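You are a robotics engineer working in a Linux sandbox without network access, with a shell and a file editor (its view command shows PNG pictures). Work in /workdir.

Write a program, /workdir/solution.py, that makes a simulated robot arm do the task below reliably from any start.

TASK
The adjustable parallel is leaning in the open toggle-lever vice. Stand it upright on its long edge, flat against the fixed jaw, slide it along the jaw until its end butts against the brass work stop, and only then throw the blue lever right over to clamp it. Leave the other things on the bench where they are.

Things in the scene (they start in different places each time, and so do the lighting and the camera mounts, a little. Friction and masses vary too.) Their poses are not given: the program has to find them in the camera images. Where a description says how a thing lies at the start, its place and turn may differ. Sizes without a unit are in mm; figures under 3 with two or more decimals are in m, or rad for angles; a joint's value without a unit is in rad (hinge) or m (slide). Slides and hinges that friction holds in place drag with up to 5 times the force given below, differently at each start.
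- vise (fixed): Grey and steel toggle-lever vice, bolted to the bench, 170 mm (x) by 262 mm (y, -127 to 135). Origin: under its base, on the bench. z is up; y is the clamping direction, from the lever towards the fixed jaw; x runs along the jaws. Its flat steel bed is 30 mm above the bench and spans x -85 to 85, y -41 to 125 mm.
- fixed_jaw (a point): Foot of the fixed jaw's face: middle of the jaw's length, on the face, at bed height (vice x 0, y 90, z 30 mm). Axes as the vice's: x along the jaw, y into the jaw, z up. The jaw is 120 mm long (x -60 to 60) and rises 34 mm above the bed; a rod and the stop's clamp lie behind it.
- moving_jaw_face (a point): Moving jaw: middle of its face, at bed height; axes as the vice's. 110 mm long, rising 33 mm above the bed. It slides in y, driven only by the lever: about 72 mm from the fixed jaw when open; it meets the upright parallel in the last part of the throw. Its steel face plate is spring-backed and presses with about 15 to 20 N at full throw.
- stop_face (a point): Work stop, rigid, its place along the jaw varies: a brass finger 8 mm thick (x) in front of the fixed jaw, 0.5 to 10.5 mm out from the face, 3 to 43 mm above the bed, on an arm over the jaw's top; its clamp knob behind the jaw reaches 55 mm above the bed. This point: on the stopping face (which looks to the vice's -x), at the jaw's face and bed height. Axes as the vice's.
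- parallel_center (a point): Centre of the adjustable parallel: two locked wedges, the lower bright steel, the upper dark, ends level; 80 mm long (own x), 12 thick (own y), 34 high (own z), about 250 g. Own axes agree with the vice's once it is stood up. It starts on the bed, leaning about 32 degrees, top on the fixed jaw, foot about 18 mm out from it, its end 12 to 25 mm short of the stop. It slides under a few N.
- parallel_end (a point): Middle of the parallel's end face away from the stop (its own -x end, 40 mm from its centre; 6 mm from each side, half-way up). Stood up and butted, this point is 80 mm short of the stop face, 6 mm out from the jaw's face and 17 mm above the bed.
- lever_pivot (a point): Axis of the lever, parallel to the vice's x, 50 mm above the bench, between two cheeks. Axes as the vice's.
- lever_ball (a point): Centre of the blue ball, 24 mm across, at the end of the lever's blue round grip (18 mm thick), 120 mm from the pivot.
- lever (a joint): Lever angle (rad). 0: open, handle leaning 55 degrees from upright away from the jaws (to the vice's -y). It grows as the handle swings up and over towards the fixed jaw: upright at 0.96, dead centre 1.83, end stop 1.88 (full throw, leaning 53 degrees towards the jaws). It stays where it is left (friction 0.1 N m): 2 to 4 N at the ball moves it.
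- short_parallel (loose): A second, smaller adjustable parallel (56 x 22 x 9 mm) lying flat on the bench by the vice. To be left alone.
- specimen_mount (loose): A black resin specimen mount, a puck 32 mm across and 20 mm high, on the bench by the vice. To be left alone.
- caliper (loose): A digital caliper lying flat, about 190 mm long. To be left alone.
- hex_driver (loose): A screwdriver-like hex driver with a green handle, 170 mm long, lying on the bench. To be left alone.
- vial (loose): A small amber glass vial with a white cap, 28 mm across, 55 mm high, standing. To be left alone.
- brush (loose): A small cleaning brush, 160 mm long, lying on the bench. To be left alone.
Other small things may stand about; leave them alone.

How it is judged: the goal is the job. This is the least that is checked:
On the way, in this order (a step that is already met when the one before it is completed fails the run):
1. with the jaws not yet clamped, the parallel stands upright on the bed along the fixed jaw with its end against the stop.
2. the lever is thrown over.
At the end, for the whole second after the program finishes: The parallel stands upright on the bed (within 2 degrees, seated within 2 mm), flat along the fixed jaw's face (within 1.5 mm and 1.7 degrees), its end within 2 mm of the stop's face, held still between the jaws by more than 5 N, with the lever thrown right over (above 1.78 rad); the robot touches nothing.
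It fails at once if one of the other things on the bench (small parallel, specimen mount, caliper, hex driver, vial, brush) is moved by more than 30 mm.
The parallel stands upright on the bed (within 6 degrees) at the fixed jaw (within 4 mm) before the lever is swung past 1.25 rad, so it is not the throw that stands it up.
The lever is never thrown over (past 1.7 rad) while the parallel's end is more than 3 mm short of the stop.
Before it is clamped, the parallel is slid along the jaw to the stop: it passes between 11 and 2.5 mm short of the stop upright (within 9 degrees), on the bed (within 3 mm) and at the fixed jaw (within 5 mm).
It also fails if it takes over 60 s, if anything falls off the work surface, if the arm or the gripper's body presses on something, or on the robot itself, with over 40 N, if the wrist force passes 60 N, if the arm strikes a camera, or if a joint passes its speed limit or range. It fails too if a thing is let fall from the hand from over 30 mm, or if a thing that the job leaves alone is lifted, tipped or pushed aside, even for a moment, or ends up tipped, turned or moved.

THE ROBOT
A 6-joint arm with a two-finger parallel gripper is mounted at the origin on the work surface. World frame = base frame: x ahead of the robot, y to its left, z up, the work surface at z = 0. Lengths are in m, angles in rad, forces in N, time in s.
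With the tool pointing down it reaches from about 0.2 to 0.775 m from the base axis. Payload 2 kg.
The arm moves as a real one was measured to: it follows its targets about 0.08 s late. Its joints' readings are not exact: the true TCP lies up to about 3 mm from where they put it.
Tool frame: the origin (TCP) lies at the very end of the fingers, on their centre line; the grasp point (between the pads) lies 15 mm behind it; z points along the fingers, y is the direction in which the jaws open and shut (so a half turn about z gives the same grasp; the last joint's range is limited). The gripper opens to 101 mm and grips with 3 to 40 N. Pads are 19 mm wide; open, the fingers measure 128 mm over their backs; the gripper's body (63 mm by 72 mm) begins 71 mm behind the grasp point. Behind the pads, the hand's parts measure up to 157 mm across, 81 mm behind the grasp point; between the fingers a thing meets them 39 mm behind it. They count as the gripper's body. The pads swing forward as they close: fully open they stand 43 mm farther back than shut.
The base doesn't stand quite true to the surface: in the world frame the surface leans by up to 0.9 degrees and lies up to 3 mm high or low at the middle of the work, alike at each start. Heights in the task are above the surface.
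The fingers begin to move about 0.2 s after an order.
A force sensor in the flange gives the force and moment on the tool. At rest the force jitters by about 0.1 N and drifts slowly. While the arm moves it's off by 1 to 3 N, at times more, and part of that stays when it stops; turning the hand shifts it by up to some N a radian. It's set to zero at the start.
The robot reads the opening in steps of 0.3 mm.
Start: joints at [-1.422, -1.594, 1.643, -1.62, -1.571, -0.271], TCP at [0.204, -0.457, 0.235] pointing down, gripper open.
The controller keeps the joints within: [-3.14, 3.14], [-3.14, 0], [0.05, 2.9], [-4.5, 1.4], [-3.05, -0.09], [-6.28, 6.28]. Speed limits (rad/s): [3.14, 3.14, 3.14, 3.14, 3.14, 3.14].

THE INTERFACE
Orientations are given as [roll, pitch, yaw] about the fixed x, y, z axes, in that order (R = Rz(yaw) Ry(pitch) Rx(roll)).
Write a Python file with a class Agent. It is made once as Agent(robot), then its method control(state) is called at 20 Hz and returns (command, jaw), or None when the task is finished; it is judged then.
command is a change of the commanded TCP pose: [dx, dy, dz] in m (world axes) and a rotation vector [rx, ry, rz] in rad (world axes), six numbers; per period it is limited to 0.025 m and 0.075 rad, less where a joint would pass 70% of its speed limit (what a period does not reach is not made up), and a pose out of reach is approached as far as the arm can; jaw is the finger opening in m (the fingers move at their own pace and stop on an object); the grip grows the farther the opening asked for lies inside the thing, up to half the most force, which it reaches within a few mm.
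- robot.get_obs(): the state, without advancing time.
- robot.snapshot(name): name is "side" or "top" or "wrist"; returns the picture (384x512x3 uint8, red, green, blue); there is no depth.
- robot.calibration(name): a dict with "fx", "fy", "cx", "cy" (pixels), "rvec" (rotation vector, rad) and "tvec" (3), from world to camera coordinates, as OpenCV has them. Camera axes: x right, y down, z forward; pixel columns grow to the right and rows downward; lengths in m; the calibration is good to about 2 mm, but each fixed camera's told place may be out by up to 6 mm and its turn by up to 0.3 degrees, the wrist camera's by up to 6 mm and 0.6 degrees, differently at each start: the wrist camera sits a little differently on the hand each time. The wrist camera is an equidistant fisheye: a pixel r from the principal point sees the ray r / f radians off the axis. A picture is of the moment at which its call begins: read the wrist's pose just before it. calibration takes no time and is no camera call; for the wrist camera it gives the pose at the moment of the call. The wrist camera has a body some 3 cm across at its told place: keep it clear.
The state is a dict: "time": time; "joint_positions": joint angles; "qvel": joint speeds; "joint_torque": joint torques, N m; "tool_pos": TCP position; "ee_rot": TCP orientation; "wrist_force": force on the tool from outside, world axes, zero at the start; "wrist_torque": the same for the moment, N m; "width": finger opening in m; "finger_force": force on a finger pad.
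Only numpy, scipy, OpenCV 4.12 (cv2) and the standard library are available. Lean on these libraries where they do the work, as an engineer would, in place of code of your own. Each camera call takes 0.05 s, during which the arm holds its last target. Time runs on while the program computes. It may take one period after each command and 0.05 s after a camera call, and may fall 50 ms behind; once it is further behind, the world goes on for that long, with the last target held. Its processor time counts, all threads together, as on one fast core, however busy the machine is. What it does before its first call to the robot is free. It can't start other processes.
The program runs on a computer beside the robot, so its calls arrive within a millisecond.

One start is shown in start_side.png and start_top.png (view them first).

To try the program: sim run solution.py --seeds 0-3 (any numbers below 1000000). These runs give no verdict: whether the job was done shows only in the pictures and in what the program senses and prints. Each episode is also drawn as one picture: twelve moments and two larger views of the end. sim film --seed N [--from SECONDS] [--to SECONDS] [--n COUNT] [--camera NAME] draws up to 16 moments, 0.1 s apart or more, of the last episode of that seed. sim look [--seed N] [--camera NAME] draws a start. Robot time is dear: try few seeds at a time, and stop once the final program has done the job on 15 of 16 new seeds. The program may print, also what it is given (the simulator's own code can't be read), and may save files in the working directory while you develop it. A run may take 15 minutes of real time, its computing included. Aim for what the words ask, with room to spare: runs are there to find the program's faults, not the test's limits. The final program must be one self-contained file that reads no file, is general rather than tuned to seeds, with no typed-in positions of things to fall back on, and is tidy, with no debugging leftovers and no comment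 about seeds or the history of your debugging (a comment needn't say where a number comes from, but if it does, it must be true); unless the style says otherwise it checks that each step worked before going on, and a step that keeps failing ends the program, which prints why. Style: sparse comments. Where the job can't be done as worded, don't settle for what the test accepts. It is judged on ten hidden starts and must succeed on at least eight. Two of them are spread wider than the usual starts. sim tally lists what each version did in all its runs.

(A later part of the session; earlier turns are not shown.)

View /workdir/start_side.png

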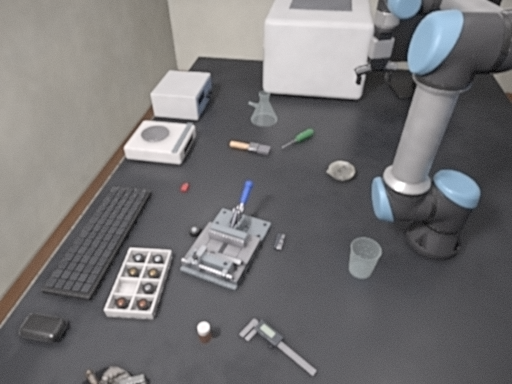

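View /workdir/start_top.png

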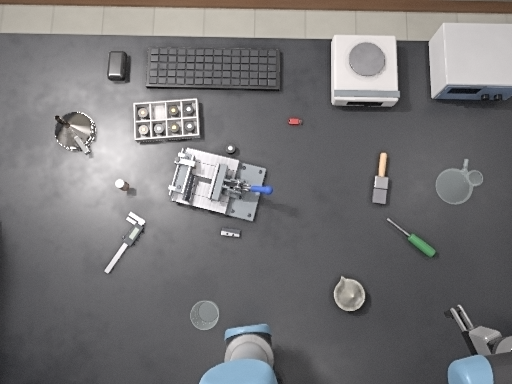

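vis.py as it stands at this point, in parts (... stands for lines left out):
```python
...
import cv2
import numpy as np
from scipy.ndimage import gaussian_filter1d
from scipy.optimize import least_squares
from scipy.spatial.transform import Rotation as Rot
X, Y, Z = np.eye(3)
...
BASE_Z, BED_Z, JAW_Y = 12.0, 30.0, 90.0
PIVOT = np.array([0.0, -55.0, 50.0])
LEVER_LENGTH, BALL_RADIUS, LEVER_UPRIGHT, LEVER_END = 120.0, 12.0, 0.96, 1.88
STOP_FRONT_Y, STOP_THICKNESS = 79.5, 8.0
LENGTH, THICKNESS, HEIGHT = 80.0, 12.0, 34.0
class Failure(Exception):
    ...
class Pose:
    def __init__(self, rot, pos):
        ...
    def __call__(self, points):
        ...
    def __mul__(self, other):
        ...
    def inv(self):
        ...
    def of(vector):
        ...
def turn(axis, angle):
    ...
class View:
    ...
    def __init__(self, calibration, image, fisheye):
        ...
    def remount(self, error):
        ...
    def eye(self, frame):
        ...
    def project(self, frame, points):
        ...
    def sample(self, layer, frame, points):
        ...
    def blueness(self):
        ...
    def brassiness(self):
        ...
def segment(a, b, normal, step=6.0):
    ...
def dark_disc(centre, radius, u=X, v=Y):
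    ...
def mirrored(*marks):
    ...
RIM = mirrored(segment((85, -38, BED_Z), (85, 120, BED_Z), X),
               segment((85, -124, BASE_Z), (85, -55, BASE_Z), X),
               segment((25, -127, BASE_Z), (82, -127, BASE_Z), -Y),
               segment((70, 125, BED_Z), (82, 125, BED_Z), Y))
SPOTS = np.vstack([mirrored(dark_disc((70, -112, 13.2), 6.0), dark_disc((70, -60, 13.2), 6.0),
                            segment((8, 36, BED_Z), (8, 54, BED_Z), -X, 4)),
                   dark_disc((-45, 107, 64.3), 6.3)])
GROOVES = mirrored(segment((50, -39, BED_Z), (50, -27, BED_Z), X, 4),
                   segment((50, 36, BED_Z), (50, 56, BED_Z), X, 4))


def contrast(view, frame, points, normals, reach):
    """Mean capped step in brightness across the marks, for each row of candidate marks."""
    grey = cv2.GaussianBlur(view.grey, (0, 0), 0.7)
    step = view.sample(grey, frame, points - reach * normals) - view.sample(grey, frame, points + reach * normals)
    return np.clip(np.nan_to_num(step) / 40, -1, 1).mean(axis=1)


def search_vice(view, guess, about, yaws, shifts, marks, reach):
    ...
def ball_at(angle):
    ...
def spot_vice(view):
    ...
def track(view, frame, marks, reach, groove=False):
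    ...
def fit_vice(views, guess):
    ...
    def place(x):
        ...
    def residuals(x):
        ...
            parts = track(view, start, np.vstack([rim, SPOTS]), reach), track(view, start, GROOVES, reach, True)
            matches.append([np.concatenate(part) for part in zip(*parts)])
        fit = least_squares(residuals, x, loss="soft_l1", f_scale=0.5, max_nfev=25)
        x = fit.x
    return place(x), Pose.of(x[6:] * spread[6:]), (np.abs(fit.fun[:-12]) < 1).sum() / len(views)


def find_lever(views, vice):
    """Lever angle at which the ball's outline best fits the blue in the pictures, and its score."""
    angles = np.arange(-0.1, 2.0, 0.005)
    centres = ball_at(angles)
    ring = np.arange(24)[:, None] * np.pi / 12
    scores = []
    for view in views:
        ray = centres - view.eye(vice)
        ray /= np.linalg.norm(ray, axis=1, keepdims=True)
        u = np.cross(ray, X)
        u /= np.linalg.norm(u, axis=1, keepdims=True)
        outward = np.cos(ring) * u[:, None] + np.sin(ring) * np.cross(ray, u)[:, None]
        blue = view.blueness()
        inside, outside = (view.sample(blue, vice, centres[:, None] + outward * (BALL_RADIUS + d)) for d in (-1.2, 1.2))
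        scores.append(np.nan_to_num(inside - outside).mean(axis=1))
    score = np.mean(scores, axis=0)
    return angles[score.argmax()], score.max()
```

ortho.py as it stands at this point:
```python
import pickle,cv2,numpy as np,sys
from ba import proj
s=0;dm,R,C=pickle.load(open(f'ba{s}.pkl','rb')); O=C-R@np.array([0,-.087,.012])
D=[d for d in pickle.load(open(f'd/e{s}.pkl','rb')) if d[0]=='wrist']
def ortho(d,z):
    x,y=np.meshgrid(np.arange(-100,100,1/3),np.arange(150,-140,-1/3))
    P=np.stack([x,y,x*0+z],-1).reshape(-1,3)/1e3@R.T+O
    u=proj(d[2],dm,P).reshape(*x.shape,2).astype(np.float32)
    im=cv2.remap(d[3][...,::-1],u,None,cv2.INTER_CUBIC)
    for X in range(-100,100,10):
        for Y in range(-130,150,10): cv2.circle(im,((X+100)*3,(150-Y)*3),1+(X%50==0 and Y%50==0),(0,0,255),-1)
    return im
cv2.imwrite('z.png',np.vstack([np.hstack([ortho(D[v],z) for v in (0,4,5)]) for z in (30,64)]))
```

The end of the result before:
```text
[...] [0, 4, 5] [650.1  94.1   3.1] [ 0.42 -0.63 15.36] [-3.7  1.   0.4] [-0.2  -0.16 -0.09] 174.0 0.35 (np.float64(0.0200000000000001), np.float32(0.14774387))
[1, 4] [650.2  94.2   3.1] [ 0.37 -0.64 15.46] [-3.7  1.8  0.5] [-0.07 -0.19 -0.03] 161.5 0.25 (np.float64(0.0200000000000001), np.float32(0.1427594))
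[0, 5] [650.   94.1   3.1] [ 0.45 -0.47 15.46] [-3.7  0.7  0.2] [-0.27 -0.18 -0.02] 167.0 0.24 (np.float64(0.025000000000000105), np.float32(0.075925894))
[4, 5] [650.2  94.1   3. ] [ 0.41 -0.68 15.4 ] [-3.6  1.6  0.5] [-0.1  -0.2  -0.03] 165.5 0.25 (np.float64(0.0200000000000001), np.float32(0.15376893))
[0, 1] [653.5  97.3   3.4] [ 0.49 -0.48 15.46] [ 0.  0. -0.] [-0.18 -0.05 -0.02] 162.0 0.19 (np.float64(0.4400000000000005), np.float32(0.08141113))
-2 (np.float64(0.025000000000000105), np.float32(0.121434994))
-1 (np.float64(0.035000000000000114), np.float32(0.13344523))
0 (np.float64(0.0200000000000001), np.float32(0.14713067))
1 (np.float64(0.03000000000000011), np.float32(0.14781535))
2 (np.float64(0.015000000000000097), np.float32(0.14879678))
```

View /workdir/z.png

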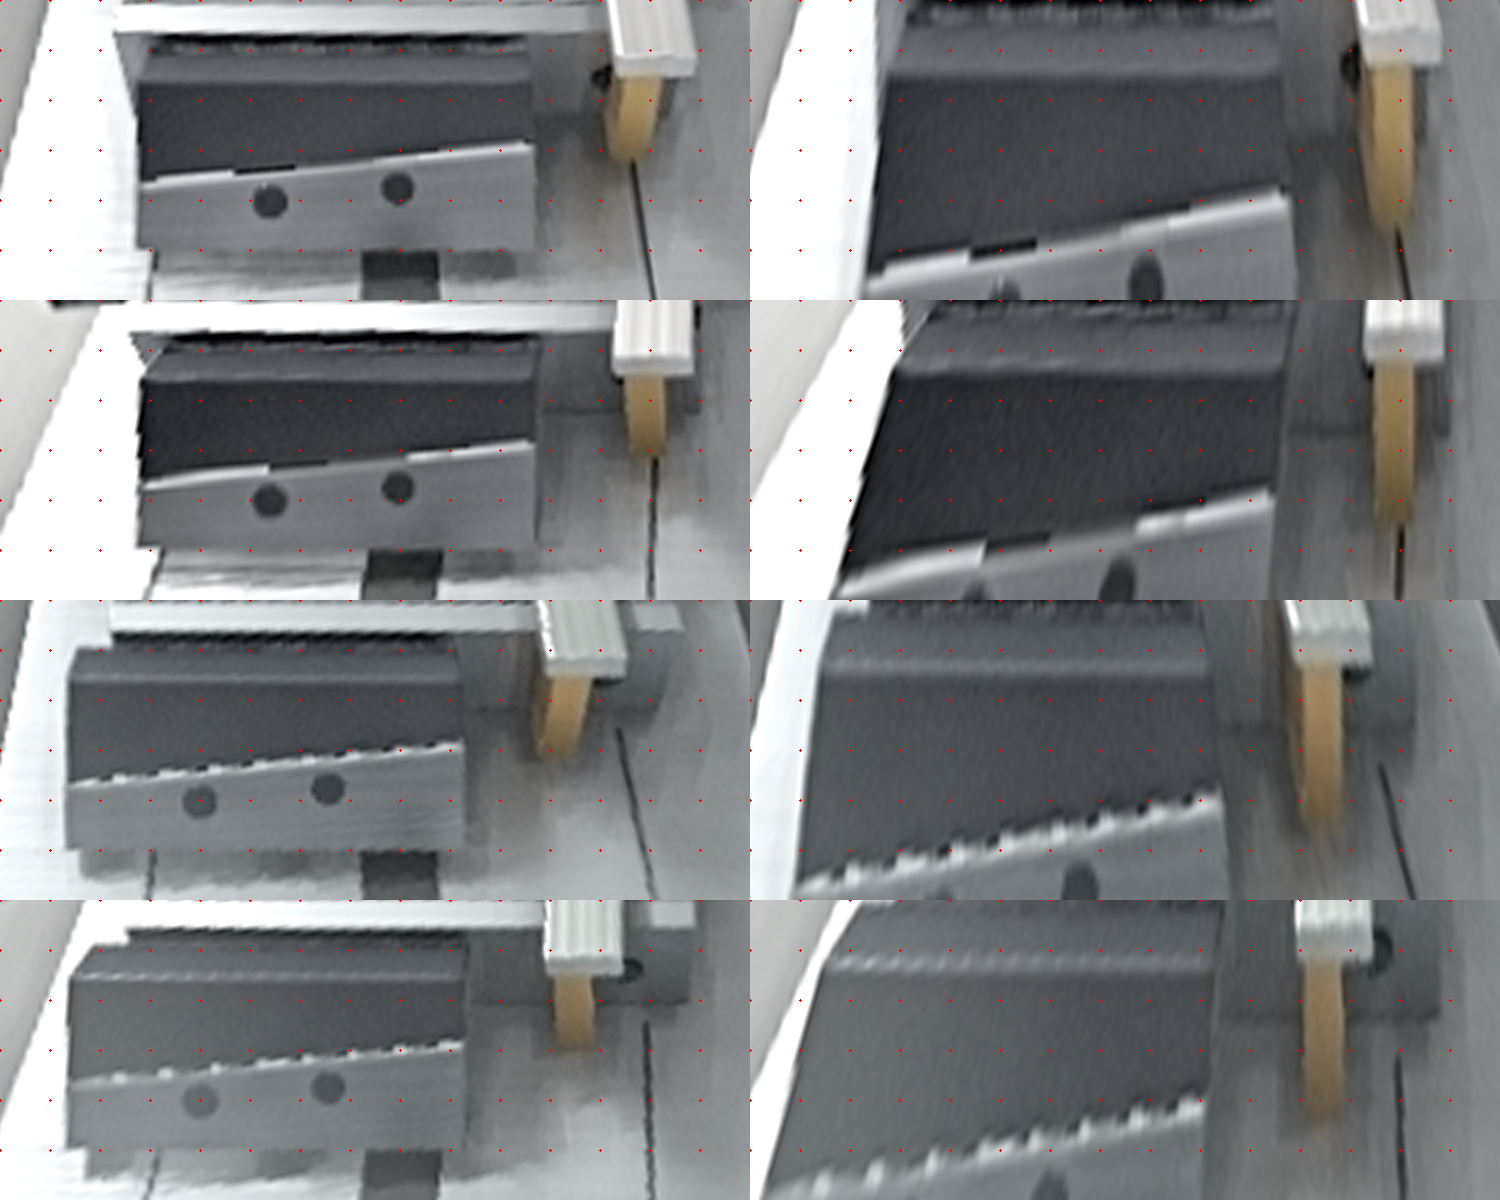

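```bash
cd /workdir; cat > rest.py <<'E'


def find_stop(view, vice):
    """Place of the stop's face along the jaw, from the far edge of the brass, and the brass's contrast."""
    xs = np.arange(-20, 80, 0.2)
    x, z = np.meshgrid(xs, BED_Z + np.arange(14, 37))
    profile = np.nan_to_num(view.sample(view.brassiness(), vice, np.dstack([x, 0 * x + STOP_FRONT_Y, z]))).mean(axis=0)
    profile = gaussian_filter1d(profile - np.median(profile), 2)
    peak = profile.argmax()
    edge = peak + np.argmax(profile[peak:] < profile[peak] / 2)
    return xs[edge] - STOP_THICKNESS, profile[peak]


# On the parallel's front face (x from its middle, z from its lower edge): the screws, the seam and the ends.
FACE = np.vstack([dark_disc((-13.2, 0, 9.8), 3.3, X, Z), dark_disc((12.5, 0, 12.4), 3.3, X, Z),
                  segment((-37, 0, 13.6), (37, 0, 21.4), Z, 5),
                  segment((-40, 0, 16), (-40, 0, 32), X, 2), segment((40, 0, 24), (40, 0, 32), -X, 2)])


def find_parallel(view, vice, stop):
    """The parallel's gap to the stop, its foot's distance from the jaw, and the score of the match."""
    gaps = np.arange(-4, 45, 0.25)
    best = (0.0, 0.0, -np.inf)
    for foot in np.arange(-2, 26, 0.5):
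        lean = turn(X, -np.arcsin(foot / HEIGHT))
        face = Pose(lean, (stop - LENGTH / 2, JAW_Y - foot, BED_Z) - lean.apply(THICKNESS * Y))
        scores = contrast(view, vice * face, FACE[:, :3] - gaps[:, None, None] * X, FACE[:, 3:], 1.0, 80)
        if scores.max() > best[2]:
            best = (gaps[scores.argmax()], foot, scores.max())
    return best


PERIOD = 0.05
TIP_HALF_X, TIP_HALF_Y = 13.5, 9.5  # Half sizes of the shut fingertips, opening along the vice's x.
HAND_DOWN = Rot.from_euler("xyz", [np.pi, 0, -np.pi / 2])  # Camera on the lever's side.
SHUT, AROUND_BALL, ON_BALL, OPEN = 0.0, 50.0, 18.0, 100.0
LANE_Y = 42.0  # Free lane between the moving jaw and the leaning parallel.
CLEAR_Z = 100.0
GRASP_DEPTH = 17.0
ATTEMPTS = 3


class Agent:
    def __init__(self, robot):
        self.robot = robot
        self.state = robot.get_obs()
        self.target = self.tool()
        self.jaw = OPEN
        self.mount = Pose.of(np.zeros(6))
        self.vice = self.stop = None
        self.steps = self.run()

    def control(self, state):
        self.state = state
        try:
            if state["time"] > 59:
                raise Failure("out of time")
            return next(self.steps, None)
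        except Failure as failure:
            print(f"Gave up at {state['time']:.1f} s: {failure}.")
            return None

    def tool(self):
        return Pose(Rot.from_euler("xyz", self.state["ee_rot"]), 1e3 * np.asarray(self.state["tool_pos"]))

    def tip(self):
        return self.vice.inv()(self.tool().pos)

    def aim(self):
        return self.vice.inv()(self.target.pos)

    def force(self):
        return self.vice.rot.inv().apply(np.array(self.state["wrist_force"]))

    def command(self, pose):
        change = np.r_[(pose.pos - self.target.pos) / 1e3, (pose.rot * self.target.rot.inv()).as_rotvec()]
        self.target = pose
        return change, self.jaw / 1e3

    def step_to(self, point):
        return self.command(Pose(self.target.rot, self.vice(point)))

    def wait(self, seconds):
        for _ in range(round(seconds / PERIOD)):
            yield self.command(self.target)

    def move(self, point, yaw=0.0, speed=250.0, force_limit=np.inf):
        """Smooth straight move to a point of the vice's frame, with the hand pointing down."""
        start, rest = self.target, self.force()
        shift = self.vice(np.asarray(point, float)) - start.pos
        swing = (self.vice.rot * turn(Z, yaw) * HAND_DOWN * start.rot.inv()).as_rotvec()
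        distance = np.linalg.norm(shift)
        seconds = max(1.5 * distance / speed, 1.5 * np.linalg.norm(swing) / 1.3, np.sqrt(distance / 250), 0.15)
        for t in np.linspace(0, 1, int(seconds / PERIOD) + 2)[1:]:
            if np.linalg.norm(self.force() - rest) > force_limit:
                yield self.command(self.tool())
                raise Failure("the hand met something in its way")
            share = t * t * (3 - 2 * t)
            yield self.command(Pose(Rot.from_rotvec(swing * share) * start.rot, start.pos + shift * share))

    def push(self, direction, expected, speed, force=8.0, overrun=5.0):
        """Advance until resisted, slowly near the expected coordinate; the tip's coordinate there, or None."""
        yield from self.wait(0.2)
        rest, contact = self.force(), None
        while self.aim() @ direction < expected + overrun:
            if (rest - self.force()) @ direction > force:
                contact = self.tip() @ direction
                break
            pace = np.clip(4 * (expected - 4 - self.aim() @ direction), 6.0, speed)
            yield self.step_to(self.aim() + direction * pace * PERIOD)
        yield self.step_to(self.aim() + direction * ((self.tip() - self.aim()) @ direction - 0.5))
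        return contact

    def set_jaw(self, opening):
        self.jaw = opening
        for _ in range(60):
            if abs(1e3 * self.state["width"] - opening) < 2:
                return
            yield self.command(self.target)
        raise Failure("the fingers did not reach their opening")

    def look(self, point, yaw=0.0):
        self.jaw = OPEN
        yield from self.move(point, yaw, speed=400)
        yield from self.wait(0.3)
        yield from self.set_jaw(OPEN)
        self.target = self.tool()
        view = View(self.robot.calibration("wrist"), self.robot.snapshot("wrist"), True)
        view.remount(self.mount)
        return view

    def run(self):
        lever, gap, foot = yield from self.survey()
        for attempt in range(ATTEMPTS):
            yield from self.enter_lane(gap, touch_bed=attempt == 0)
            standing = yield from self.stand_up(gap)
            if standing:
                yield from self.slide_to_stop(gap)
            yield from self.move(np.r_[self.aim()[:2], CLEAR_Z], force_limit=25)
            gap, foot = self.measure_parallel((yield from self.look((self.stop - 35, 0, 135))))
            if gap < 1.5 and foot < 2.5:
                break
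        else:
            raise Failure(f"the parallel stays {gap:.1f} mm from the stop, its foot {foot:.1f} mm from the jaw")
        for _ in range(ATTEMPTS):
            yield from self.throw_lever(lever)
            lever = self.measure_lever([(yield from self.look((0, 70, 170)))])
            if lever > 1.82:
                print(f"Done: parallel {gap:.1f} mm from the stop, lever at {lever:.2f} rad.")
                return
        raise Failure(f"the lever stays at {lever:.2f} rad")

    def survey(self):
        for _ in range(ATTEMPTS):
            score, self.vice = spot_vice(View(self.robot.calibration("top"), self.robot.snapshot("top"), False))
            if score > 0.5:
                break
            yield from self.wait(0.1)
        else:
            raise Failure("the vice is not in the overhead picture")
        # Views a quarter turn apart tell the camera's mounting error from the vice's place.
        across = yield from self.look((0, 10, 190), np.pi / 2)
        self.vice = search_vice(across, self.vice, np.zeros(3), np.radians(np.arange(-5, 6)),
                                np.arange(-30, 31, 3), np.vstack([RIM, SPOTS]), 3.0)[1]
        views = [across]
        for point in ((15, 5, 150), (-15, -10, 170), (35, 15, 160)):
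            views.append((yield from self.look(point)))
            vice, mount, agreeing = fit_vice(views, self.vice)
            self.stop, brass = find_stop(views[-1], vice)
            if agreeing > 90 and brass > 0.1:
                self.vice, self.mount = vice, mount
                return self.measure_lever([across]), *self.measure_parallel(views[-1])
        raise Failure("the vice and its stop are not clear in the wrist pictures")

    def measure_parallel(self, view):
        gap, foot, score = find_parallel(view, self.vice, self.stop)
        if score < 0.08:
            raise Failure("the parallel is not to be seen at the fixed jaw")
        return gap, foot

    def measure_lever(self, views):
        angle, score = find_lever(views, self.vice)
        if score < 0.15:
            raise Failure("the lever's ball is not to be seen")
        return angle

    def enter_lane(self, gap, touch_bed):
        x = self.stop - gap - LENGTH / 2
        self.jaw = SHUT
        yield from self.move((x, LANE_Y, CLEAR_Z))
        yield from self.set_jaw(SHUT)
        yield from self.move((x, LANE_Y, BED_Z + 12), speed=120, force_limit=15)
        if touch_bed:
            depth = yield from self.push(-Z, -BED_Z - 3, speed=20, force=4, overrun=12)
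            if depth is None:
                raise Failure("the fingers did not meet the bed")
            self.vice = self.vice * Pose(Rot.identity(), (-depth - BED_Z) * Z)
        yield from self.move((x, LANE_Y, BED_Z + 3))

    def stand_up(self, gap):
        """Push the foot to the fixed jaw; whether the fingers stalled where the upright parallel ends."""
        expected = JAW_Y - THICKNESS - TIP_HALF_Y
        contact = yield from self.push(Y, expected, speed=20, force=10)
        yield from self.move((self.aim()[0], expected - 10, BED_Z + 8))
        return contact is not None and abs(contact - expected) < 3

    def slide_to_stop(self, gap):
        # The yaw puts the push on the end's outer corner, which keeps the parallel steered into the jaw.
        yaw = np.radians(5)
        butted = self.stop - LENGTH - TIP_HALF_X
        behind = butted - gap - 9
        yield from self.move((behind, *self.aim()[1:]), yaw, force_limit=15)
        yield from self.move((behind, JAW_Y - TIP_HALF_Y - 5, BED_Z + 8), yaw, speed=80, force_limit=15)
        yield from self.push(X, butted, speed=20, force=9, overrun=8)
        yield from self.move(self.aim() - 6 * X - 5 * Y, yaw)

    def throw_lever(self, angle):
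        """Hold the ball between the pads and carry it along its arc, yielding to sideways and radial force."""
        grasp = -GRASP_DEPTH * Z
        self.jaw = AROUND_BALL
        yield from self.move(np.r_[self.aim()[:2], max(self.aim()[2], 165)])
        yield from self.move(np.r_[ball_at(angle)[:2], self.aim()[2]])
        yield from self.set_jaw(AROUND_BALL)
        yield from self.move(ball_at(angle) + grasp, speed=120, force_limit=15)
        yield from self.wait(0.2)
        rest, give, speed = self.force(), np.zeros(3), 0.0
        self.jaw = ON_BALL
        for tick in range(300):
            load = self.force() - rest
            radial = (ball_at(angle) - PIVOT) / LEVER_LENGTH
            for axis in (X, radial):
                give += axis * 0.03 * (load @ axis - np.clip(load @ axis, -3, 3))
            resistance = load @ np.cross(X, radial)
            if resistance > (14 if angle > LEVER_END - 0.05 else 30) or angle > LEVER_END + 0.05:
                break
            if self.state["finger_force"] > 5 and abs(1e3 * self.state["width"] - 2 * BALL_RADIUS) < 3:
                speed = min(speed + 0.06, np.clip(2.0 * (LEVER_END - 0.06 - angle), 0.08, 0.6))
                angle += speed * PERIOD
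            elif speed > 0 or tick > 40:
                break
            yield self.step_to(ball_at(angle) + grasp + give)
        yield self.command(Pose(self.target.rot, self.tool().pos))
        yield from self.set_jaw(AROUND_BALL)
        yield from self.move(self.aim() + 45 * Z, force_limit=25)
E
sed -i 's/def contrast(view, frame, points, normals, reach):/def contrast(view, frame, points, normals, reach, cap=40):/; s#np.nan_to_num(step) / 40#np.nan_to_num(step) / cap#' vis.py
cat vis.py rest.py > solution.py
cat > wrap.py <<'E'

import pickle, os, time as _t
_A=Agent
def _log(name,fmt):
    f=globals()[name]
    def g(*a,**k):
        r=f(*a,**k); print(name,fmt(r)); return r
    globals()[name]=g
_log('spot_vice',lambda r:(round(float(r[0]),2),r[1].pos.round(1),r[1].rot.as_rotvec(degrees=True).round(1)))
_log('fit_vice',lambda r:(r[0].pos.round(1),r[0].rot.as_rotvec(degrees=True).round(2),r[1].pos.round(1),r[1].rot.as_rotvec(degrees=True).round(2),float(r[2])))
for n in ('find_stop','find_parallel','find_lever'): _log(n,lambda r:np.round(r,2))
class _R:
    def __init__(s,r): s.r=r; s.shots=[]
    def get_obs(s): return s.r.get_obs()
    def calibration(s,n): s.c=s.r.calibration(n); return s.c
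    def snapshot(s,n):
        im=s.r.snapshot(n); s.shots.append((n,None,s.c,im)); return im
class Agent(_A):
    def __init__(s,r):
        s.L=[]; super().__init__(_R(r))
    def push(s,d,e,**k):
        r=yield from super().push(d,e,**k); print('push',d,'t',round(s.state['time'],1),'expected',round(e,1),'got',r and round(r,1)); return r
    def control(s,st):
        r=super().control(st)
        if s.vice is not None:
            g=s.steps; names=[]
            while g is not None and hasattr(g,'gi_code'): names.append(g.gi_code.co_name); g=g.gi_yieldfrom
            s.L.append(('/'.join(names[1:]),np.r_[st['time'],s.aim(),s.tip(),s.force(),st['width']*1e3,st['finger_force']]))
        if r is None:
            n=f'd/r{int(s.vice.pos[0])}_{int(s.vice.pos[1])}.pkl'; print(n)
            pickle.dump((s.L,s.robot.shots,(s.vice.rot.as_rotvec(),s.vice.pos,s.mount.rot.as_rotvec(),s.mount.pos,s.stop)),open(n,'wb'))
        return r
E
cat solution.py wrap.py > dev.py
cat > t4.py <<'E'
from solution import *
import pickle
for s in (0,1):
    D=pickle.load(open(f'd/e{s}.pkl','rb'))
    sc,g=spot_vice(View(D[1][2],D[1][3],False))
    W=[View(d[2],d[3],True) for d in D if d[0]=='wrist']
    sc,g=search_vice(W[0],g,np.zeros(3),np.radians(np.arange(-6,6.1,1)),np.arange(-30,31,3),np.vstack([RIM,SPOTS]),3.)
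    f,m,n=fit_vice(W[:6],g)
    for v in W[:4]:
        st=find_stop(v,f); print(np.round(st,2),np.round(find_parallel(v,f,st[0]),2))
    print(find_lever([W[4]],f))
E
python3 t4.py
```

```text
[45.8   0.39] [19.   18.    0.68]
[45.2   0.39] [18.   17.5   0.77]
[44.4   0.41] [17.5  18.5   0.72]
[45.8   0.39] [19.   17.    0.71]
(np.float64(0.0200000000000001), np.float32(0.28047076))
[32.    0.39] [18.75 17.5   0.59]
[31.    0.38] [18.   17.5   0.65]
[30.6   0.39] [17.5  18.    0.69]
[31.2   0.34] [18.25 16.5   0.51]
(np.float64(0.0200000000000001), np.float32(0.2827352))
```

```bash
cd /workdir; sim run dev.py --seeds 0; cat > lg.py <<'E'
import pickle,sys,numpy as np
L=pickle.load(open(sys.argv[1],'rb'))[0]
a,b,k=map(float,sys.argv[2:5])
for i,(n,r) in enumerate(L):
    if a<=r[0]<=b and i%k==0: print(n[-26:].ljust(26),' '.join(f'{v:6.1f}' if j else f'{v:5.2f}' for j,v in enumerate(r)))
E
```

```text
seed 0: ran (38.74 s, 0.39 s of it while the program computed)
  peaks (forces smoothed over 0.04 s; joint_speed as a share of its limit): {'wrist_N': 11.16, 'joint_speed': 0.4}
  printed:
    spot_vice (0.97, array([596.3, -56.7,   0. ]), array([  0. ,   0. , -17.5]))
    fit_vice (array([590.7, -58.8,   2.3]), array([  0.87,  -0.86, -16.7 ]), array([0.6, 2. , 0.6]), array([-0.08, -0.14, -0.06]), 170.0)
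    find_stop [45.2  0.4]
    find_lever [0.01 0.3 ]
    find_parallel [18.25 18.    0.76]
    push [-0. -0. -1.] t 9.0 expected -33.0 got -29.0
    push [0. 1. 0.] t 11.7 expected 68.5 got 68.2
    push [1. 0. 0.] t 15.4 expected -48.3 got -48.1
    find_parallel [20.   -1.    0.21]
    push [0. 1. 0.] t 21.7 expected 68.5 got 68.2
    push [1. 0. 0.] t 25.5 expected -48.3 got -48.1
    find_parallel [20.   -0.5   0.22]
    push [0. 1. 0.] t 31.8 expected 68.5 got 68.2
    push [1. 0. 0.] t 35.6 expected -48.3 got -48.1
    find_parallel [20.   -0.5   0.21]
    Gave up at 37.4 s: the parallel stays 20.0 mm from the stop, its foot -0.5 mm from the jaw.
    d/r590_-58.pkl
seed 0 drawn, picture: /workdir/pics/film_4_0.png
1 run
```

```bash
cd /workdir; python3 lg.py d/r590_-58.pkl 7.5 16.2 2; cat > sh.py <<'E'
import pickle,sys,cv2,numpy as np
S=pickle.load(open(sys.argv[1],'rb'))[1]
I=[cv2.resize(s[3][...,::-1],None,fx=1.7,fy=1.7,interpolation=cv2.INTER_CUBIC) for s in S[1:5]]
while len(I)<4: I.append(I[0]*0)
cv2.imwrite('z.png',np.vstack([np.hstack(I[:2]),np.hstack(I[2:])]))
E
python3 sh.py d/r590_-58.pkl
```

View /workdir/z.png

```text
enter_lane/push/push        7.59  -13.1   42.0   36.2  -13.0   42.0   37.0    4.2   -0.6    0.1   -0.0    0.0
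enter_lane/push/push        7.69  -13.1   42.0   35.6  -13.0   42.0   36.4    4.3   -0.2    0.2   -0.0    0.0
enter_lane/push/push        7.79  -13.1   42.0   35.0  -13.0   42.0   35.8    4.2   -0.2   -0.0   -0.0    0.0
enter_lane/push/push        7.89  -13.1   42.0   34.4  -13.1   42.0   35.2    4.4   -0.5    0.4   -0.0    0.0
enter_lane/push/push        7.99  -13.1   42.0   33.8  -13.1   42.0   34.6    4.0   -1.1    0.2   -0.0    0.0
enter_lane/push/push        8.09  -13.1   42.0   33.2  -13.0   42.0   34.0    4.0   -0.3    0.5   -0.0    0.0
enter_lane/push/push        8.19  -13.1   42.0   32.6  -13.1   42.0   33.4    4.1   -0.5    0.6   -0.0    0.0
enter_lane/push/push        8.29  -13.1   42.0   32.0  -13.0   42.0   32.8    3.9   -0.8    0.5   -0.0    0.0
enter_lane/push/push        8.39  -13.1   42.0   31.4  -13.0   42.0   32.2    3.7   -1.2    0.8   -0.0    0.0
enter_lane/push/push        8.49  -13.1   42.0   30.8  -13.0   42.0   31.6    4.1   -0.9    0.5   -0.0    0.0
enter_lane/push/push        8.59  -13.1   42.0   30.2  -13.0   42.0   31.0    3.9   -0.9    0.3   -0.0    0.0
enter_lane/push/push        8.69  -13.1   42.0   29.6  -13.1   42.0   30.4    3.7   -1.0    0.5   -0.0    0.0
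enter_lane/push/push        8.79  -13.1   42.0   29.0  -13.1   42.0   29.8    4.1   -0.8    0.3   -0.0    0.0
enter_lane/push/push        8.89  -13.1   42.0   28.4  -13.0   42.0   29.2    3.7   -0.9    0.4   -0.0    0.0
enter_lane/move             8.99  -13.1   42.0   31.1  -13.0   42.0   30.0    0.8   -1.2    6.9    0.0    3.1
enter_lane/move             9.09  -13.1   42.0   33.0  -13.1   42.0   30.9    3.4   -1.3    0.3   -0.0    0.0
stand_up/push/push/wait     9.19  -13.1   42.0   33.0  -13.0   42.0   32.6    4.0   -1.4    0.5   -0.0    0.0
stand_up/push/push/wait     9.29  -13.1   42.0   33.0  -13.0   42.0   33.0    4.1   -1.0    0.1   -0.0    0.0
stand_up/push/push          9.39  -13.1   44.0   33.0  -13.1   42.1   33.0    3.6   -1.1    0.2   -0.0    0.0
stand_up/push/push          9.49  -13.1   46.0   33.0  -13.0   43.5   33.0    3.8   -1.3   -0.2   -0.0    0.0
stand_up/push/push          9.59  -13.1   48.0   33.0  -13.0   45.5   33.0    4.1   -1.3    0.2   -0.0    0.0
stand_up/push/push          9.69  -13.1   50.0   33.0  -13.0   47.5   33.0    4.2   -1.5   -0.1   -0.0    0.0
stand_up/push/push          9.79  -13.1   52.0   33.0  -13.0   49.5   33.0    3.6   -1.4   -0.0   -0.0    0.0
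stand_up/push/push          9.89  -13.1   54.0   33.0  -13.0   51.5   33.0    3.4   -1.9    0.2   -0.0    0.2
stand_up/push/push          9.99  -13.1   56.0   33.0  -13.2   53.3   32.9    3.4   -3.0   -1.8   -0.0    0.8
stand_up/push/push         10.09  -13.1   58.0   33.0  -13.1   55.3   32.9    3.8   -1.9   -0.1   -0.0    0.4
stand_up/push/push         10.19  -13.1   60.0   33.0  -13.1   57.4   33.0    3.9   -1.6   -0.1   -0.0    0.3
stand_up/push/push         10.29  -13.1   61.6   33.0  -13.1   59.4   33.0    4.1   -2.3   -0.4   -0.0    0.3
stand_up/push/push         10.39  -13.1   62.7   33.0  -13.1   61.1   33.0    3.7   -1.5   -0.8   -0.0    0.2
stand_up/push/push         10.49  -13.1   63.3   33.0  -13.1   62.3   33.0    3.8   -1.7   -0.6   -0.0    0.2
stand_up/push/push         10.59  -13.1   63.9   33.0  -13.1   63.1   33.0    3.8   -1.5   -0.1   -0.0    0.0
stand_up/push/push         10.69  -13.1   64.5   33.0  -13.1   63.7   33.0    4.1   -1.6    0.3   -0.0    0.3
stand_up/push/push         10.79  -13.1   65.1   33.0  -13.1   64.3   33.0    3.6   -2.1    0.1   -0.0    0.3
stand_up/push/push         10.89  -13.1   65.7   33.0  -13.1   64.9   33.0    3.8   -1.8    0.4   -0.0    0.3
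stand_up/push/push         10.99  -13.1   66.3   33.0  -13.1   65.5   33.0    3.7   -1.5   -0.5   -0.0    0.3
stand_up/push/push         11.09  -13.1   66.9   33.0  -13.1   66.1   33.0    3.8   -1.8   -0.4   -0.0    0.3
stand_up/push/push         11.19  -13.1   67.5   33.0  -13.1   66.7   33.0    3.4   -1.8   -0.6   -0.0    0.2
stand_up/push/push         11.29  -13.1   68.1   33.0  -13.1   67.3   33.0    3.3   -2.2   -0.8   -0.0    0.2
stand_up/push/push         11.39  -13.1   68.7   33.0  -13.1   67.9   33.0    3.3   -3.3   -0.2   -0.0    1.0
stand_up/push/push         11.49  -13.1   69.3   33.0  -13.1   68.0   33.0    2.5   -6.8    0.5   -0.0    2.7
stand_up/push/push         11.59  -13.1   69.9   33.0  -13.1   68.1   33.0    1.9  -10.1    1.8   -0.0    4.4
stand_up/move              11.69  -13.1   66.7   33.5  -13.0   68.0   33.0    1.6  -10.6    1.8    0.0    4.7
stand_up/move              11.79  -13.1   61.7   36.2  -13.1   67.0   33.3    4.0   -0.7   -0.9   -0.0    0.0
stand_up/move              11.89  -13.1   58.5   38.0  -13.1   63.0   35.5    4.8   -1.2   -0.6   -0.0    0.0
slide_to_stop/move         11.99  -19.6   58.5   38.0  -13.1   59.2   37.6    4.5   -1.1   -0.1   -0.0    0.0
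slide_to_stop/move         12.09  -35.1   58.5   38.0  -17.7   58.4   38.0    5.8   -0.4   -0.1   -0.0    0.0
slide_to_stop/move         12.19  -53.6   58.5   38.0  -31.1   58.4   37.9    5.0   -1.3   -0.0   -0.0    0.0
slide_to_stop/move         12.29  -69.1   58.5   38.0  -48.9   58.5   38.0    3.8   -0.2   -0.4   -0.0    0.0
slide_to_stop/move         12.39  -75.6   58.5   38.0  -65.2   58.5   38.0    2.2   -0.3   -0.9   -0.0    0.0
slide_to_stop/move         12.49  -75.6   61.9   38.0  -74.1   58.7   38.1    2.9   -0.1    0.3   -0.0    0.0
slide_to_stop/move         12.59  -75.6   68.8   38.0  -75.5   61.0   38.1    3.3   -0.8   -0.1   -0.0    0.0
slide_to_stop/move         12.69  -75.6   74.6   38.0  -75.5   67.0   38.1    3.2   -1.2   -0.1   -0.0    0.0
ide_to_stop/push/push/wait 12.79  -75.6   75.5   38.0  -75.5   73.1   38.0    3.3    0.1   -0.3   -0.0    0.0
ide_to_stop/push/push/wait 12.89  -75.6   75.5   38.0  -75.6   75.4   38.0    3.4   -1.1    0.1   -0.0    0.0
slide_to_stop/push/push    12.99  -74.6   75.5   38.0  -75.6   75.5   38.0    3.7   -1.4    0.4   -0.0    0.0
slide_to_stop/push/push    13.09  -72.6   75.5   38.0  -74.9   75.5   38.0    3.4   -0.8    0.1   -0.0    0.0
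slide_to_stop/push/push    13.19  -70.6   75.5   38.0  -73.1   75.5   38.0    3.3   -0.6    0.2   -0.0    0.0
slide_to_stop/push/push    13.29  -68.6   75.5   38.0  -71.1   75.5   38.0    3.1   -1.2   -0.3   -0.0    0.0
slide_to_stop/push/push    13.39  -66.6   75.5   38.0  -69.1   75.5   38.0    3.1   -0.7    0.1   -0.0    0.0
slide_to_stop/push/push    13.49  -64.6   75.5   38.0  -67.1   75.5   38.0    1.8   -0.5   -0.1   -0.0    0.2
slide_to_stop/push/push    13.59  -62.6   75.5   38.0  -65.1   75.5   38.0    2.8   -0.7   -0.3   -0.0    0.2
slide_to_stop/push/push    13.69  -60.6   75.5   38.0  -63.1   75.5   38.0    2.7   -0.4    0.1   -0.0    0.2
slide_to_stop/push/push    13.79  -58.6   75.5   38.0  -61.1   75.5   38.0    2.4   -1.0    0.1   -0.0    0.2
slide_to_stop/push/push    13.89  -56.6   75.5   38.0  -59.1   75.5   38.0    2.2   -0.2   -0.1   -0.0    0.2
slide_to_stop/push/push    13.99  -55.0   75.5   38.0  -57.1   75.5   38.0    1.9   -0.5    0.7   -0.0    0.2
slide_to_stop/push/push    14.09  -54.0   75.5   38.0  -55.5   75.5   38.0    2.1   -0.6    0.0   -0.0    0.2
slide_to_stop/push/push    14.19  -53.4   75.5   38.0  -54.4   75.5   38.0    2.5   -0.8    0.1   -0.0    0.2
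slide_to_stop/push/push    14.29  -52.8   75.5   38.0  -53.6   75.5   38.0    2.3   -0.4    0.0   -0.0    0.3
slide_to_stop/push/push    14.39  -52.2   75.5   38.0  -53.0   75.5   38.0    2.4   -0.8   -0.0   -0.0    0.3
slide_to_stop/push/push    14.49  -51.6   75.5   38.0  -52.4   75.5   38.0    2.5   -0.7    0.0   -0.0    0.3
slide_to_stop/push/push    14.59  -51.0   75.5   38.0  -51.8   75.5   38.0    2.4   -0.7   -0.4   -0.0    0.3
slide_to_stop/push/push    14.69  -50.4   75.5   38.0  -51.2   75.5   38.0    2.4   -0.7   -0.3   -0.0    0.3
slide_to_stop/push/push    14.79  -49.8   75.5   38.0  -50.6   75.5   38.0    2.5   -0.8   -0.2   -0.0    0.3
slide_to_stop/push/push    14.89  -49.2   75.5   38.0  -50.0   75.5   38.0    2.5   -0.9    0.1   -0.0    0.3
slide_to_stop/push/push    14.99  -48.6   75.5   38.0  -49.4   75.5   38.0    2.6   -0.6   -0.1   -0.0    0.3
slide_to_stop/push/push    15.09  -48.0   75.5   38.0  -48.8   75.5   38.0    1.5   -0.7    0.3   -0.0    0.6
slide_to_stop/push/push    15.19  -47.4   75.5   38.0  -48.5   75.5   37.8   -0.9   -0.7    1.2   -0.0    1.9
slide_to_stop/push/push    15.29  -46.8   75.5   38.0  -48.2   75.5   37.7   -4.5   -1.0    2.9   -0.0    3.9
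slide_to_stop/move         15.39  -49.5   74.7   38.0  -48.1   75.6   37.7   -6.0   -1.6    4.3   -0.0    5.2
slide_to_stop/move         15.49  -53.7   71.3   38.0  -49.3   75.0   37.9    3.2   -0.4    0.3   -0.0    0.0
move                       15.59  -54.6   70.5   39.7  -52.6   72.2   38.0    3.8   -1.0    0.1   -0.0    0.0
move                       15.69  -54.6   70.5   51.4  -54.6   70.6   39.2    4.0   -0.4   -1.6   -0.0    0.0
move                       15.79  -54.6   70.5   69.0  -54.9   70.4   48.1    4.1   -0.0   -1.7   -0.0    0.0
move                       15.89  -54.6   70.5   86.6  -54.7   70.5   64.3    4.2   -0.5   -1.1   -0.0    0.0
move                       15.99  -54.6   70.5   98.3  -54.5   70.5   82.2    3.1   -1.2    0.7   -0.0    0.0
look/move                  16.09  -53.5   69.3  100.6  -54.3   70.5   95.6    4.0   -0.3    1.1   -0.0    0.0
look/move                  16.19  -45.8   61.0  104.7  -53.6   69.7  100.4    3.8    0.0   -0.7   -0.0    0.0
```

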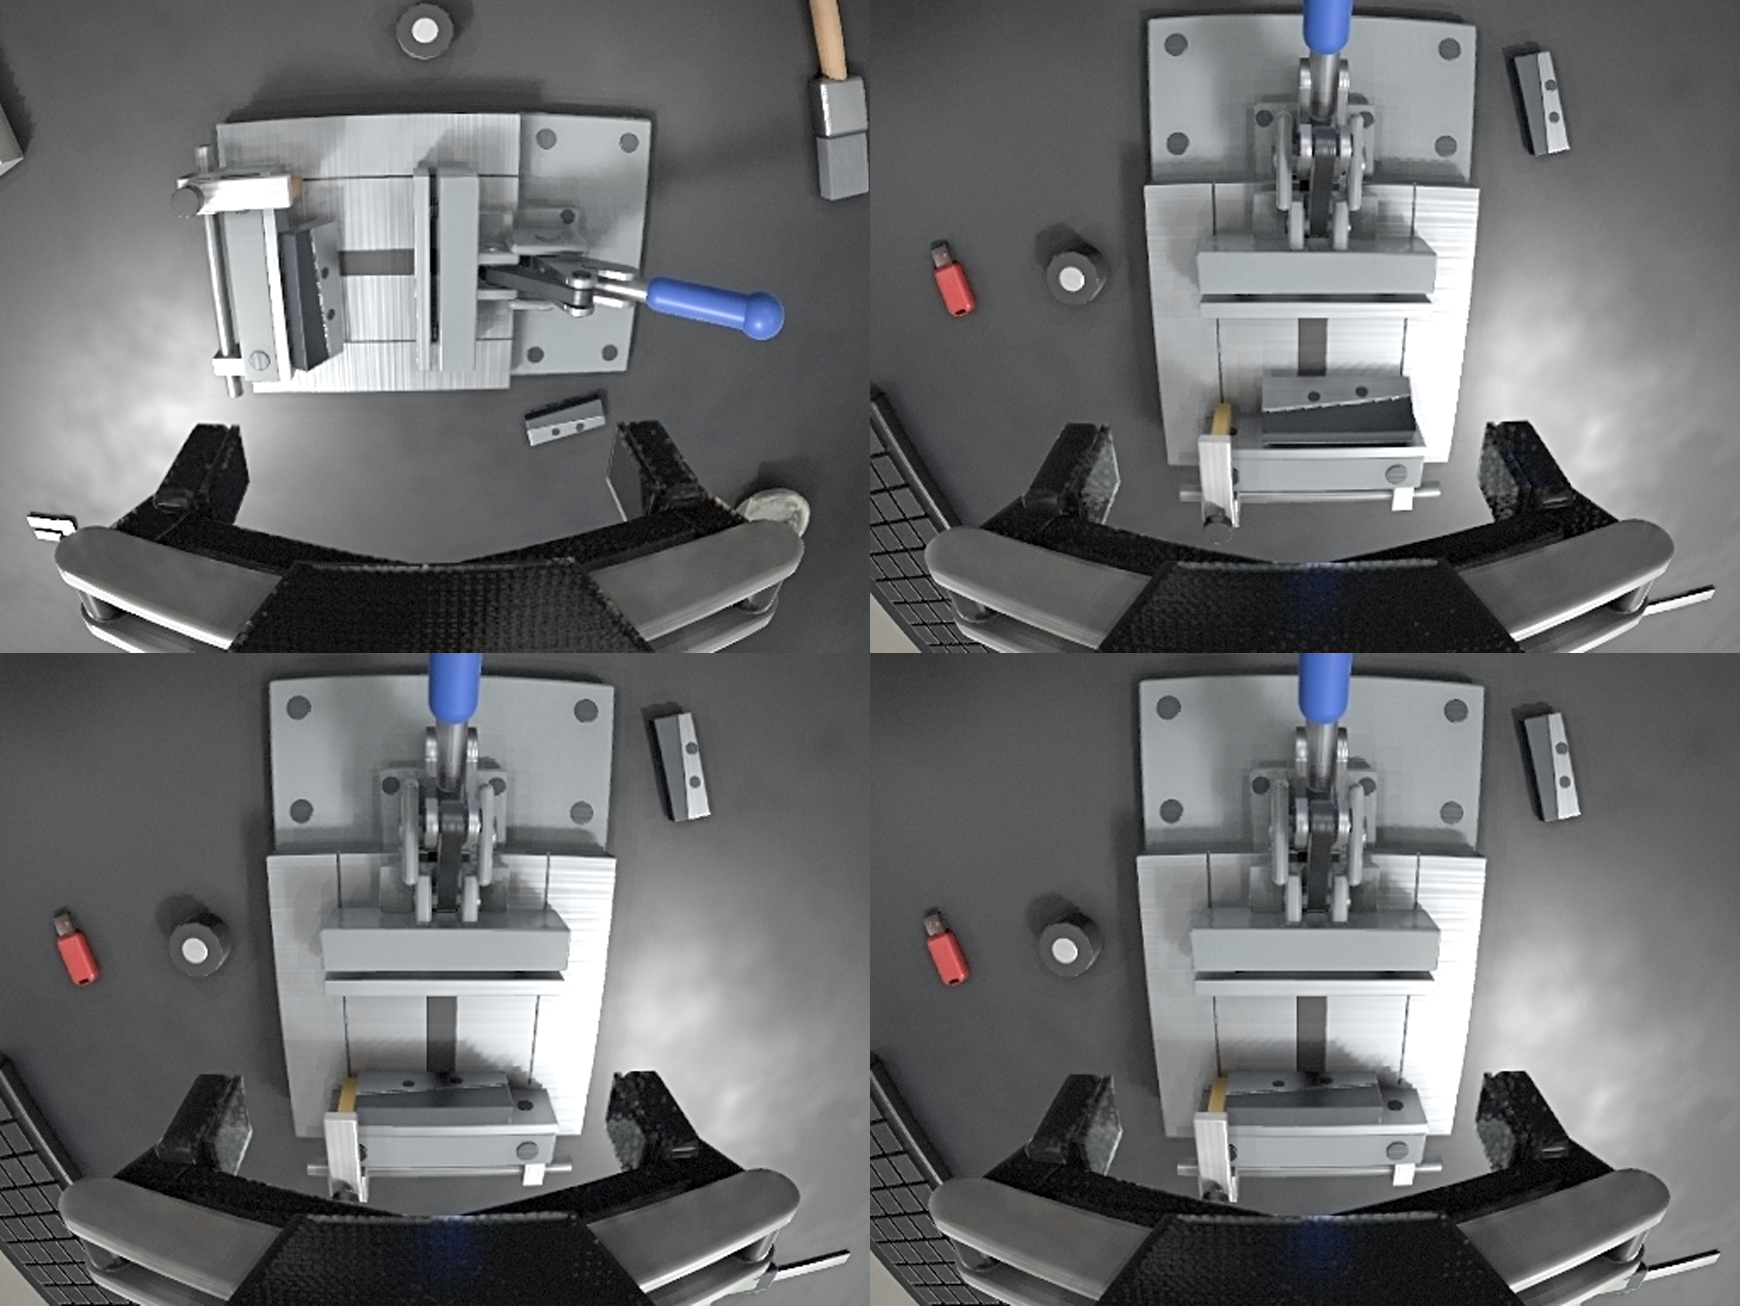

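```bash
cd /workdir; cat > ld.py <<'E'
from solution import *
import pickle
def load(n):
    L,S,(a,b,c,d,stop)=pickle.load(open(n,'rb'))
    f=Pose(Rot.from_rotvec(a),b); m=Pose(Rot.from_rotvec(c),d)
    W=[View(s[2],s[3],True) for s in S if s[0]=='wrist']
    for v in W: v.remount(m)
    return f,W,stop,L
E
cat > t5.py <<'E'
from ld import *
f,W,stop,L=load('d/r590_-58.pkl')
rows=[]
for v in W[2:4]:
    x,h=np.meshgrid(np.arange(-80,70,.2),np.arange(50,-10,-.2));I=[]
    for P in (np.array([0,78,30])+x[...,None]*X+h[...,None]*Z,np.array([0,50,64])+x[...,None]*X+h[...,None]*Y):
        im=cv2.remap(v.image[...,::-1],v.project(f,P).astype(np.float32),None,cv2.INTER_CUBIC)
        im=cv2.convertScaleAbs(im,alpha=1.5)
        for i in range(0,750,50):
            for j in range(0,300,50): cv2.circle(im,(i,j),1,(0,0,255),-1)
        I.append(im)
    rows.append(np.hstack(I))
cv2.imwrite('z.png',np.vstack(rows))
E
python3 t5.py
```

View /workdir/z.png

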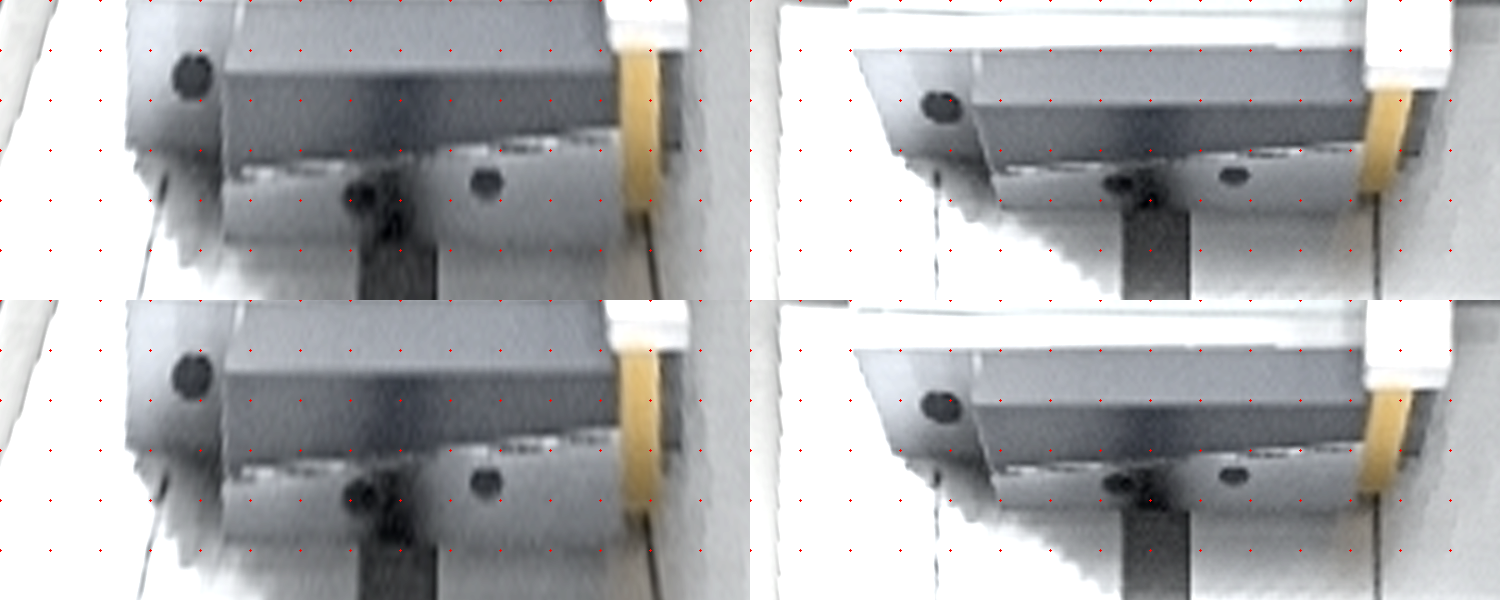

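```bash
cd /workdir; python3 - <<'E'
s=open('solution.py').read()
s=s.replace("""the screws, the seam and the ends.""","the screws and the seam.")
s=s.replace("""segment((-37, 0, 13.6), (37, 0, 21.4), Z, 5),
                  segment((-40, 0, 16), (-40, 0, 32), X, 2), segment((40, 0, 24), (40, 0, 32), -X, 2)])""","segment((-37, 0, 13.6), (37, 0, 21.4), Z, 7)])")
s=s.replace("FACE[:, 3:], 1.0, 80)","FACE[:, 3:], 1.3)").replace(", reach, cap=40):",", reach):").replace("/ cap","/ 40")
s=s.replace("""        self.vice = self.stop = None
""","""        self.vice = None  # Where the hand finds it; self.pictured is where the wrist camera does.
        self.pictured = self.stop = None
""")
s=s.replace("self.vice, self.mount = vice, mount","self.vice, self.pictured, self.mount = vice, vice, mount")
s=s.replace("find_parallel(view, self.vice, self.stop)","find_parallel(view, self.pictured, self.stop)").replace("find_lever(views, self.vice)","find_lever(views, self.pictured)")
open('solution.py','w').write(s)
E
sed -i 's/(s.vice.rot.as_rotvec(),s.vice.pos,/(s.pictured.rot.as_rotvec(),s.pictured.pos,/' wrap.py
python3 t4.py; python3 - <<'E'
from ld import *
f,W,stop,L=load('d/r590_-58.pkl'); f=f*Pose(Rot.identity(),Z)
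for v in W[1:]: print(find_stop(v,f),find_parallel(v,f,stop))
E
```

```text
[45.8   0.39] [18.5 16.   1. ]
[45.2   0.39] [17.75 16.5   1.  ]
[44.4   0.41] [16.75 16.5   1.  ]
[45.8   0.39] [19.25 16.    1.  ]
(np.float64(0.0200000000000001), np.float32(0.28047076))
[32.    0.39] [18.5 18.5  1. ]
[31.    0.38] [17.5 18.   1. ]
[30.6   0.39] [17.25 17.    1.  ]
[31.2   0.34] [18.   17.5   0.87]
(np.float64(0.0200000000000001), np.float32(0.2827352))
(np.float64(45.19999999999973), np.float32(0.4036018)) (np.float64(17.75), np.float64(16.0), np.float32(1.0))
(np.float64(45.19999999999973), np.float32(0.42010927)) (np.float64(0.5), np.float64(-0.5), np.float32(0.65208644))
(np.float64(45.19999999999973), np.float32(0.42015824)) (np.float64(0.5), np.float64(-0.5), np.float32(0.6549808))
(np.float64(45.19999999999973), np.float32(0.42295554)) (np.float64(0.5), np.float64(-0.5), np.float32(0.6550086))
```

```bash
cd /workdir; python3 - <<'E'
s=open('solution.py').read()
s=s.replace("np.clip(np.nan_to_num(step) / 40, -1, 1)","np.tanh(np.nan_to_num(step) / 40)").replace("FACE[:, 3:], 1.3)","FACE[:, 3:], 1.0)").replace("if score < 0.08:","if score < 0.2:")
open('solution.py','w').write(s)
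E
python3 t4.py; cat solution.py wrap.py > dev.py; sim run dev.py --seeds 1
```

```text
[45.8   0.39] [18.75 18.    0.88]
[45.2   0.39] [18.   17.5   0.91]
[44.4   0.41] [17.25 18.    0.91]
[45.8   0.39] [19.   17.    0.88]
(np.float64(0.0200000000000001), np.float32(0.28028402))
[32.    0.39] [18.75 18.    0.79]
[31.    0.38] [18.   17.5   0.82]
[30.6   0.39] [17.5  18.5   0.87]
[31.2   0.34] [18.   17.5   0.66]
(np.float64(0.025000000000000105), np.float32(0.2826713))
seed 1: ran (28.59 s, 0.19 s of it while the program computed)
  peaks (forces smoothed over 0.04 s; joint_speed as a share of its limit): {'wrist_N': 16.92, 'joint_speed': 0.4}
  printed:
    spot_vice (0.91, array([642.9, 103.9,   0. ]), array([ 0.,  0., 15.]))
    fit_vice (array([649.9,  94.2,   3.3]), array([ 0.6 , -0.63, 15.43]), array([-4.6,  1.5,  0.5]), array([-0.08, -0.06,  0.01]), 168.5)
    find_stop [31.6   0.41]
    find_lever [0.02 0.28]
    find_parallel [18.5  18.    0.74]
    push [-0. -0. -1.] t 9.2 expected -33.0 got -29.8
    push [0. 1. 0.] t 12.0 expected 68.5 got 68.4
    push [1. 0. 0.] t 15.6 expected -61.9 got -62.3
    find_parallel [ 0.75 -1.    0.38]
    find_lever [1.92 0.32]
    Done: parallel 0.8 mm from the stop, lever at 1.92 rad.
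    d/r649_94.pkl
seed 1 drawn, picture: /workdir/pics/film_5_1.png
1 run
```

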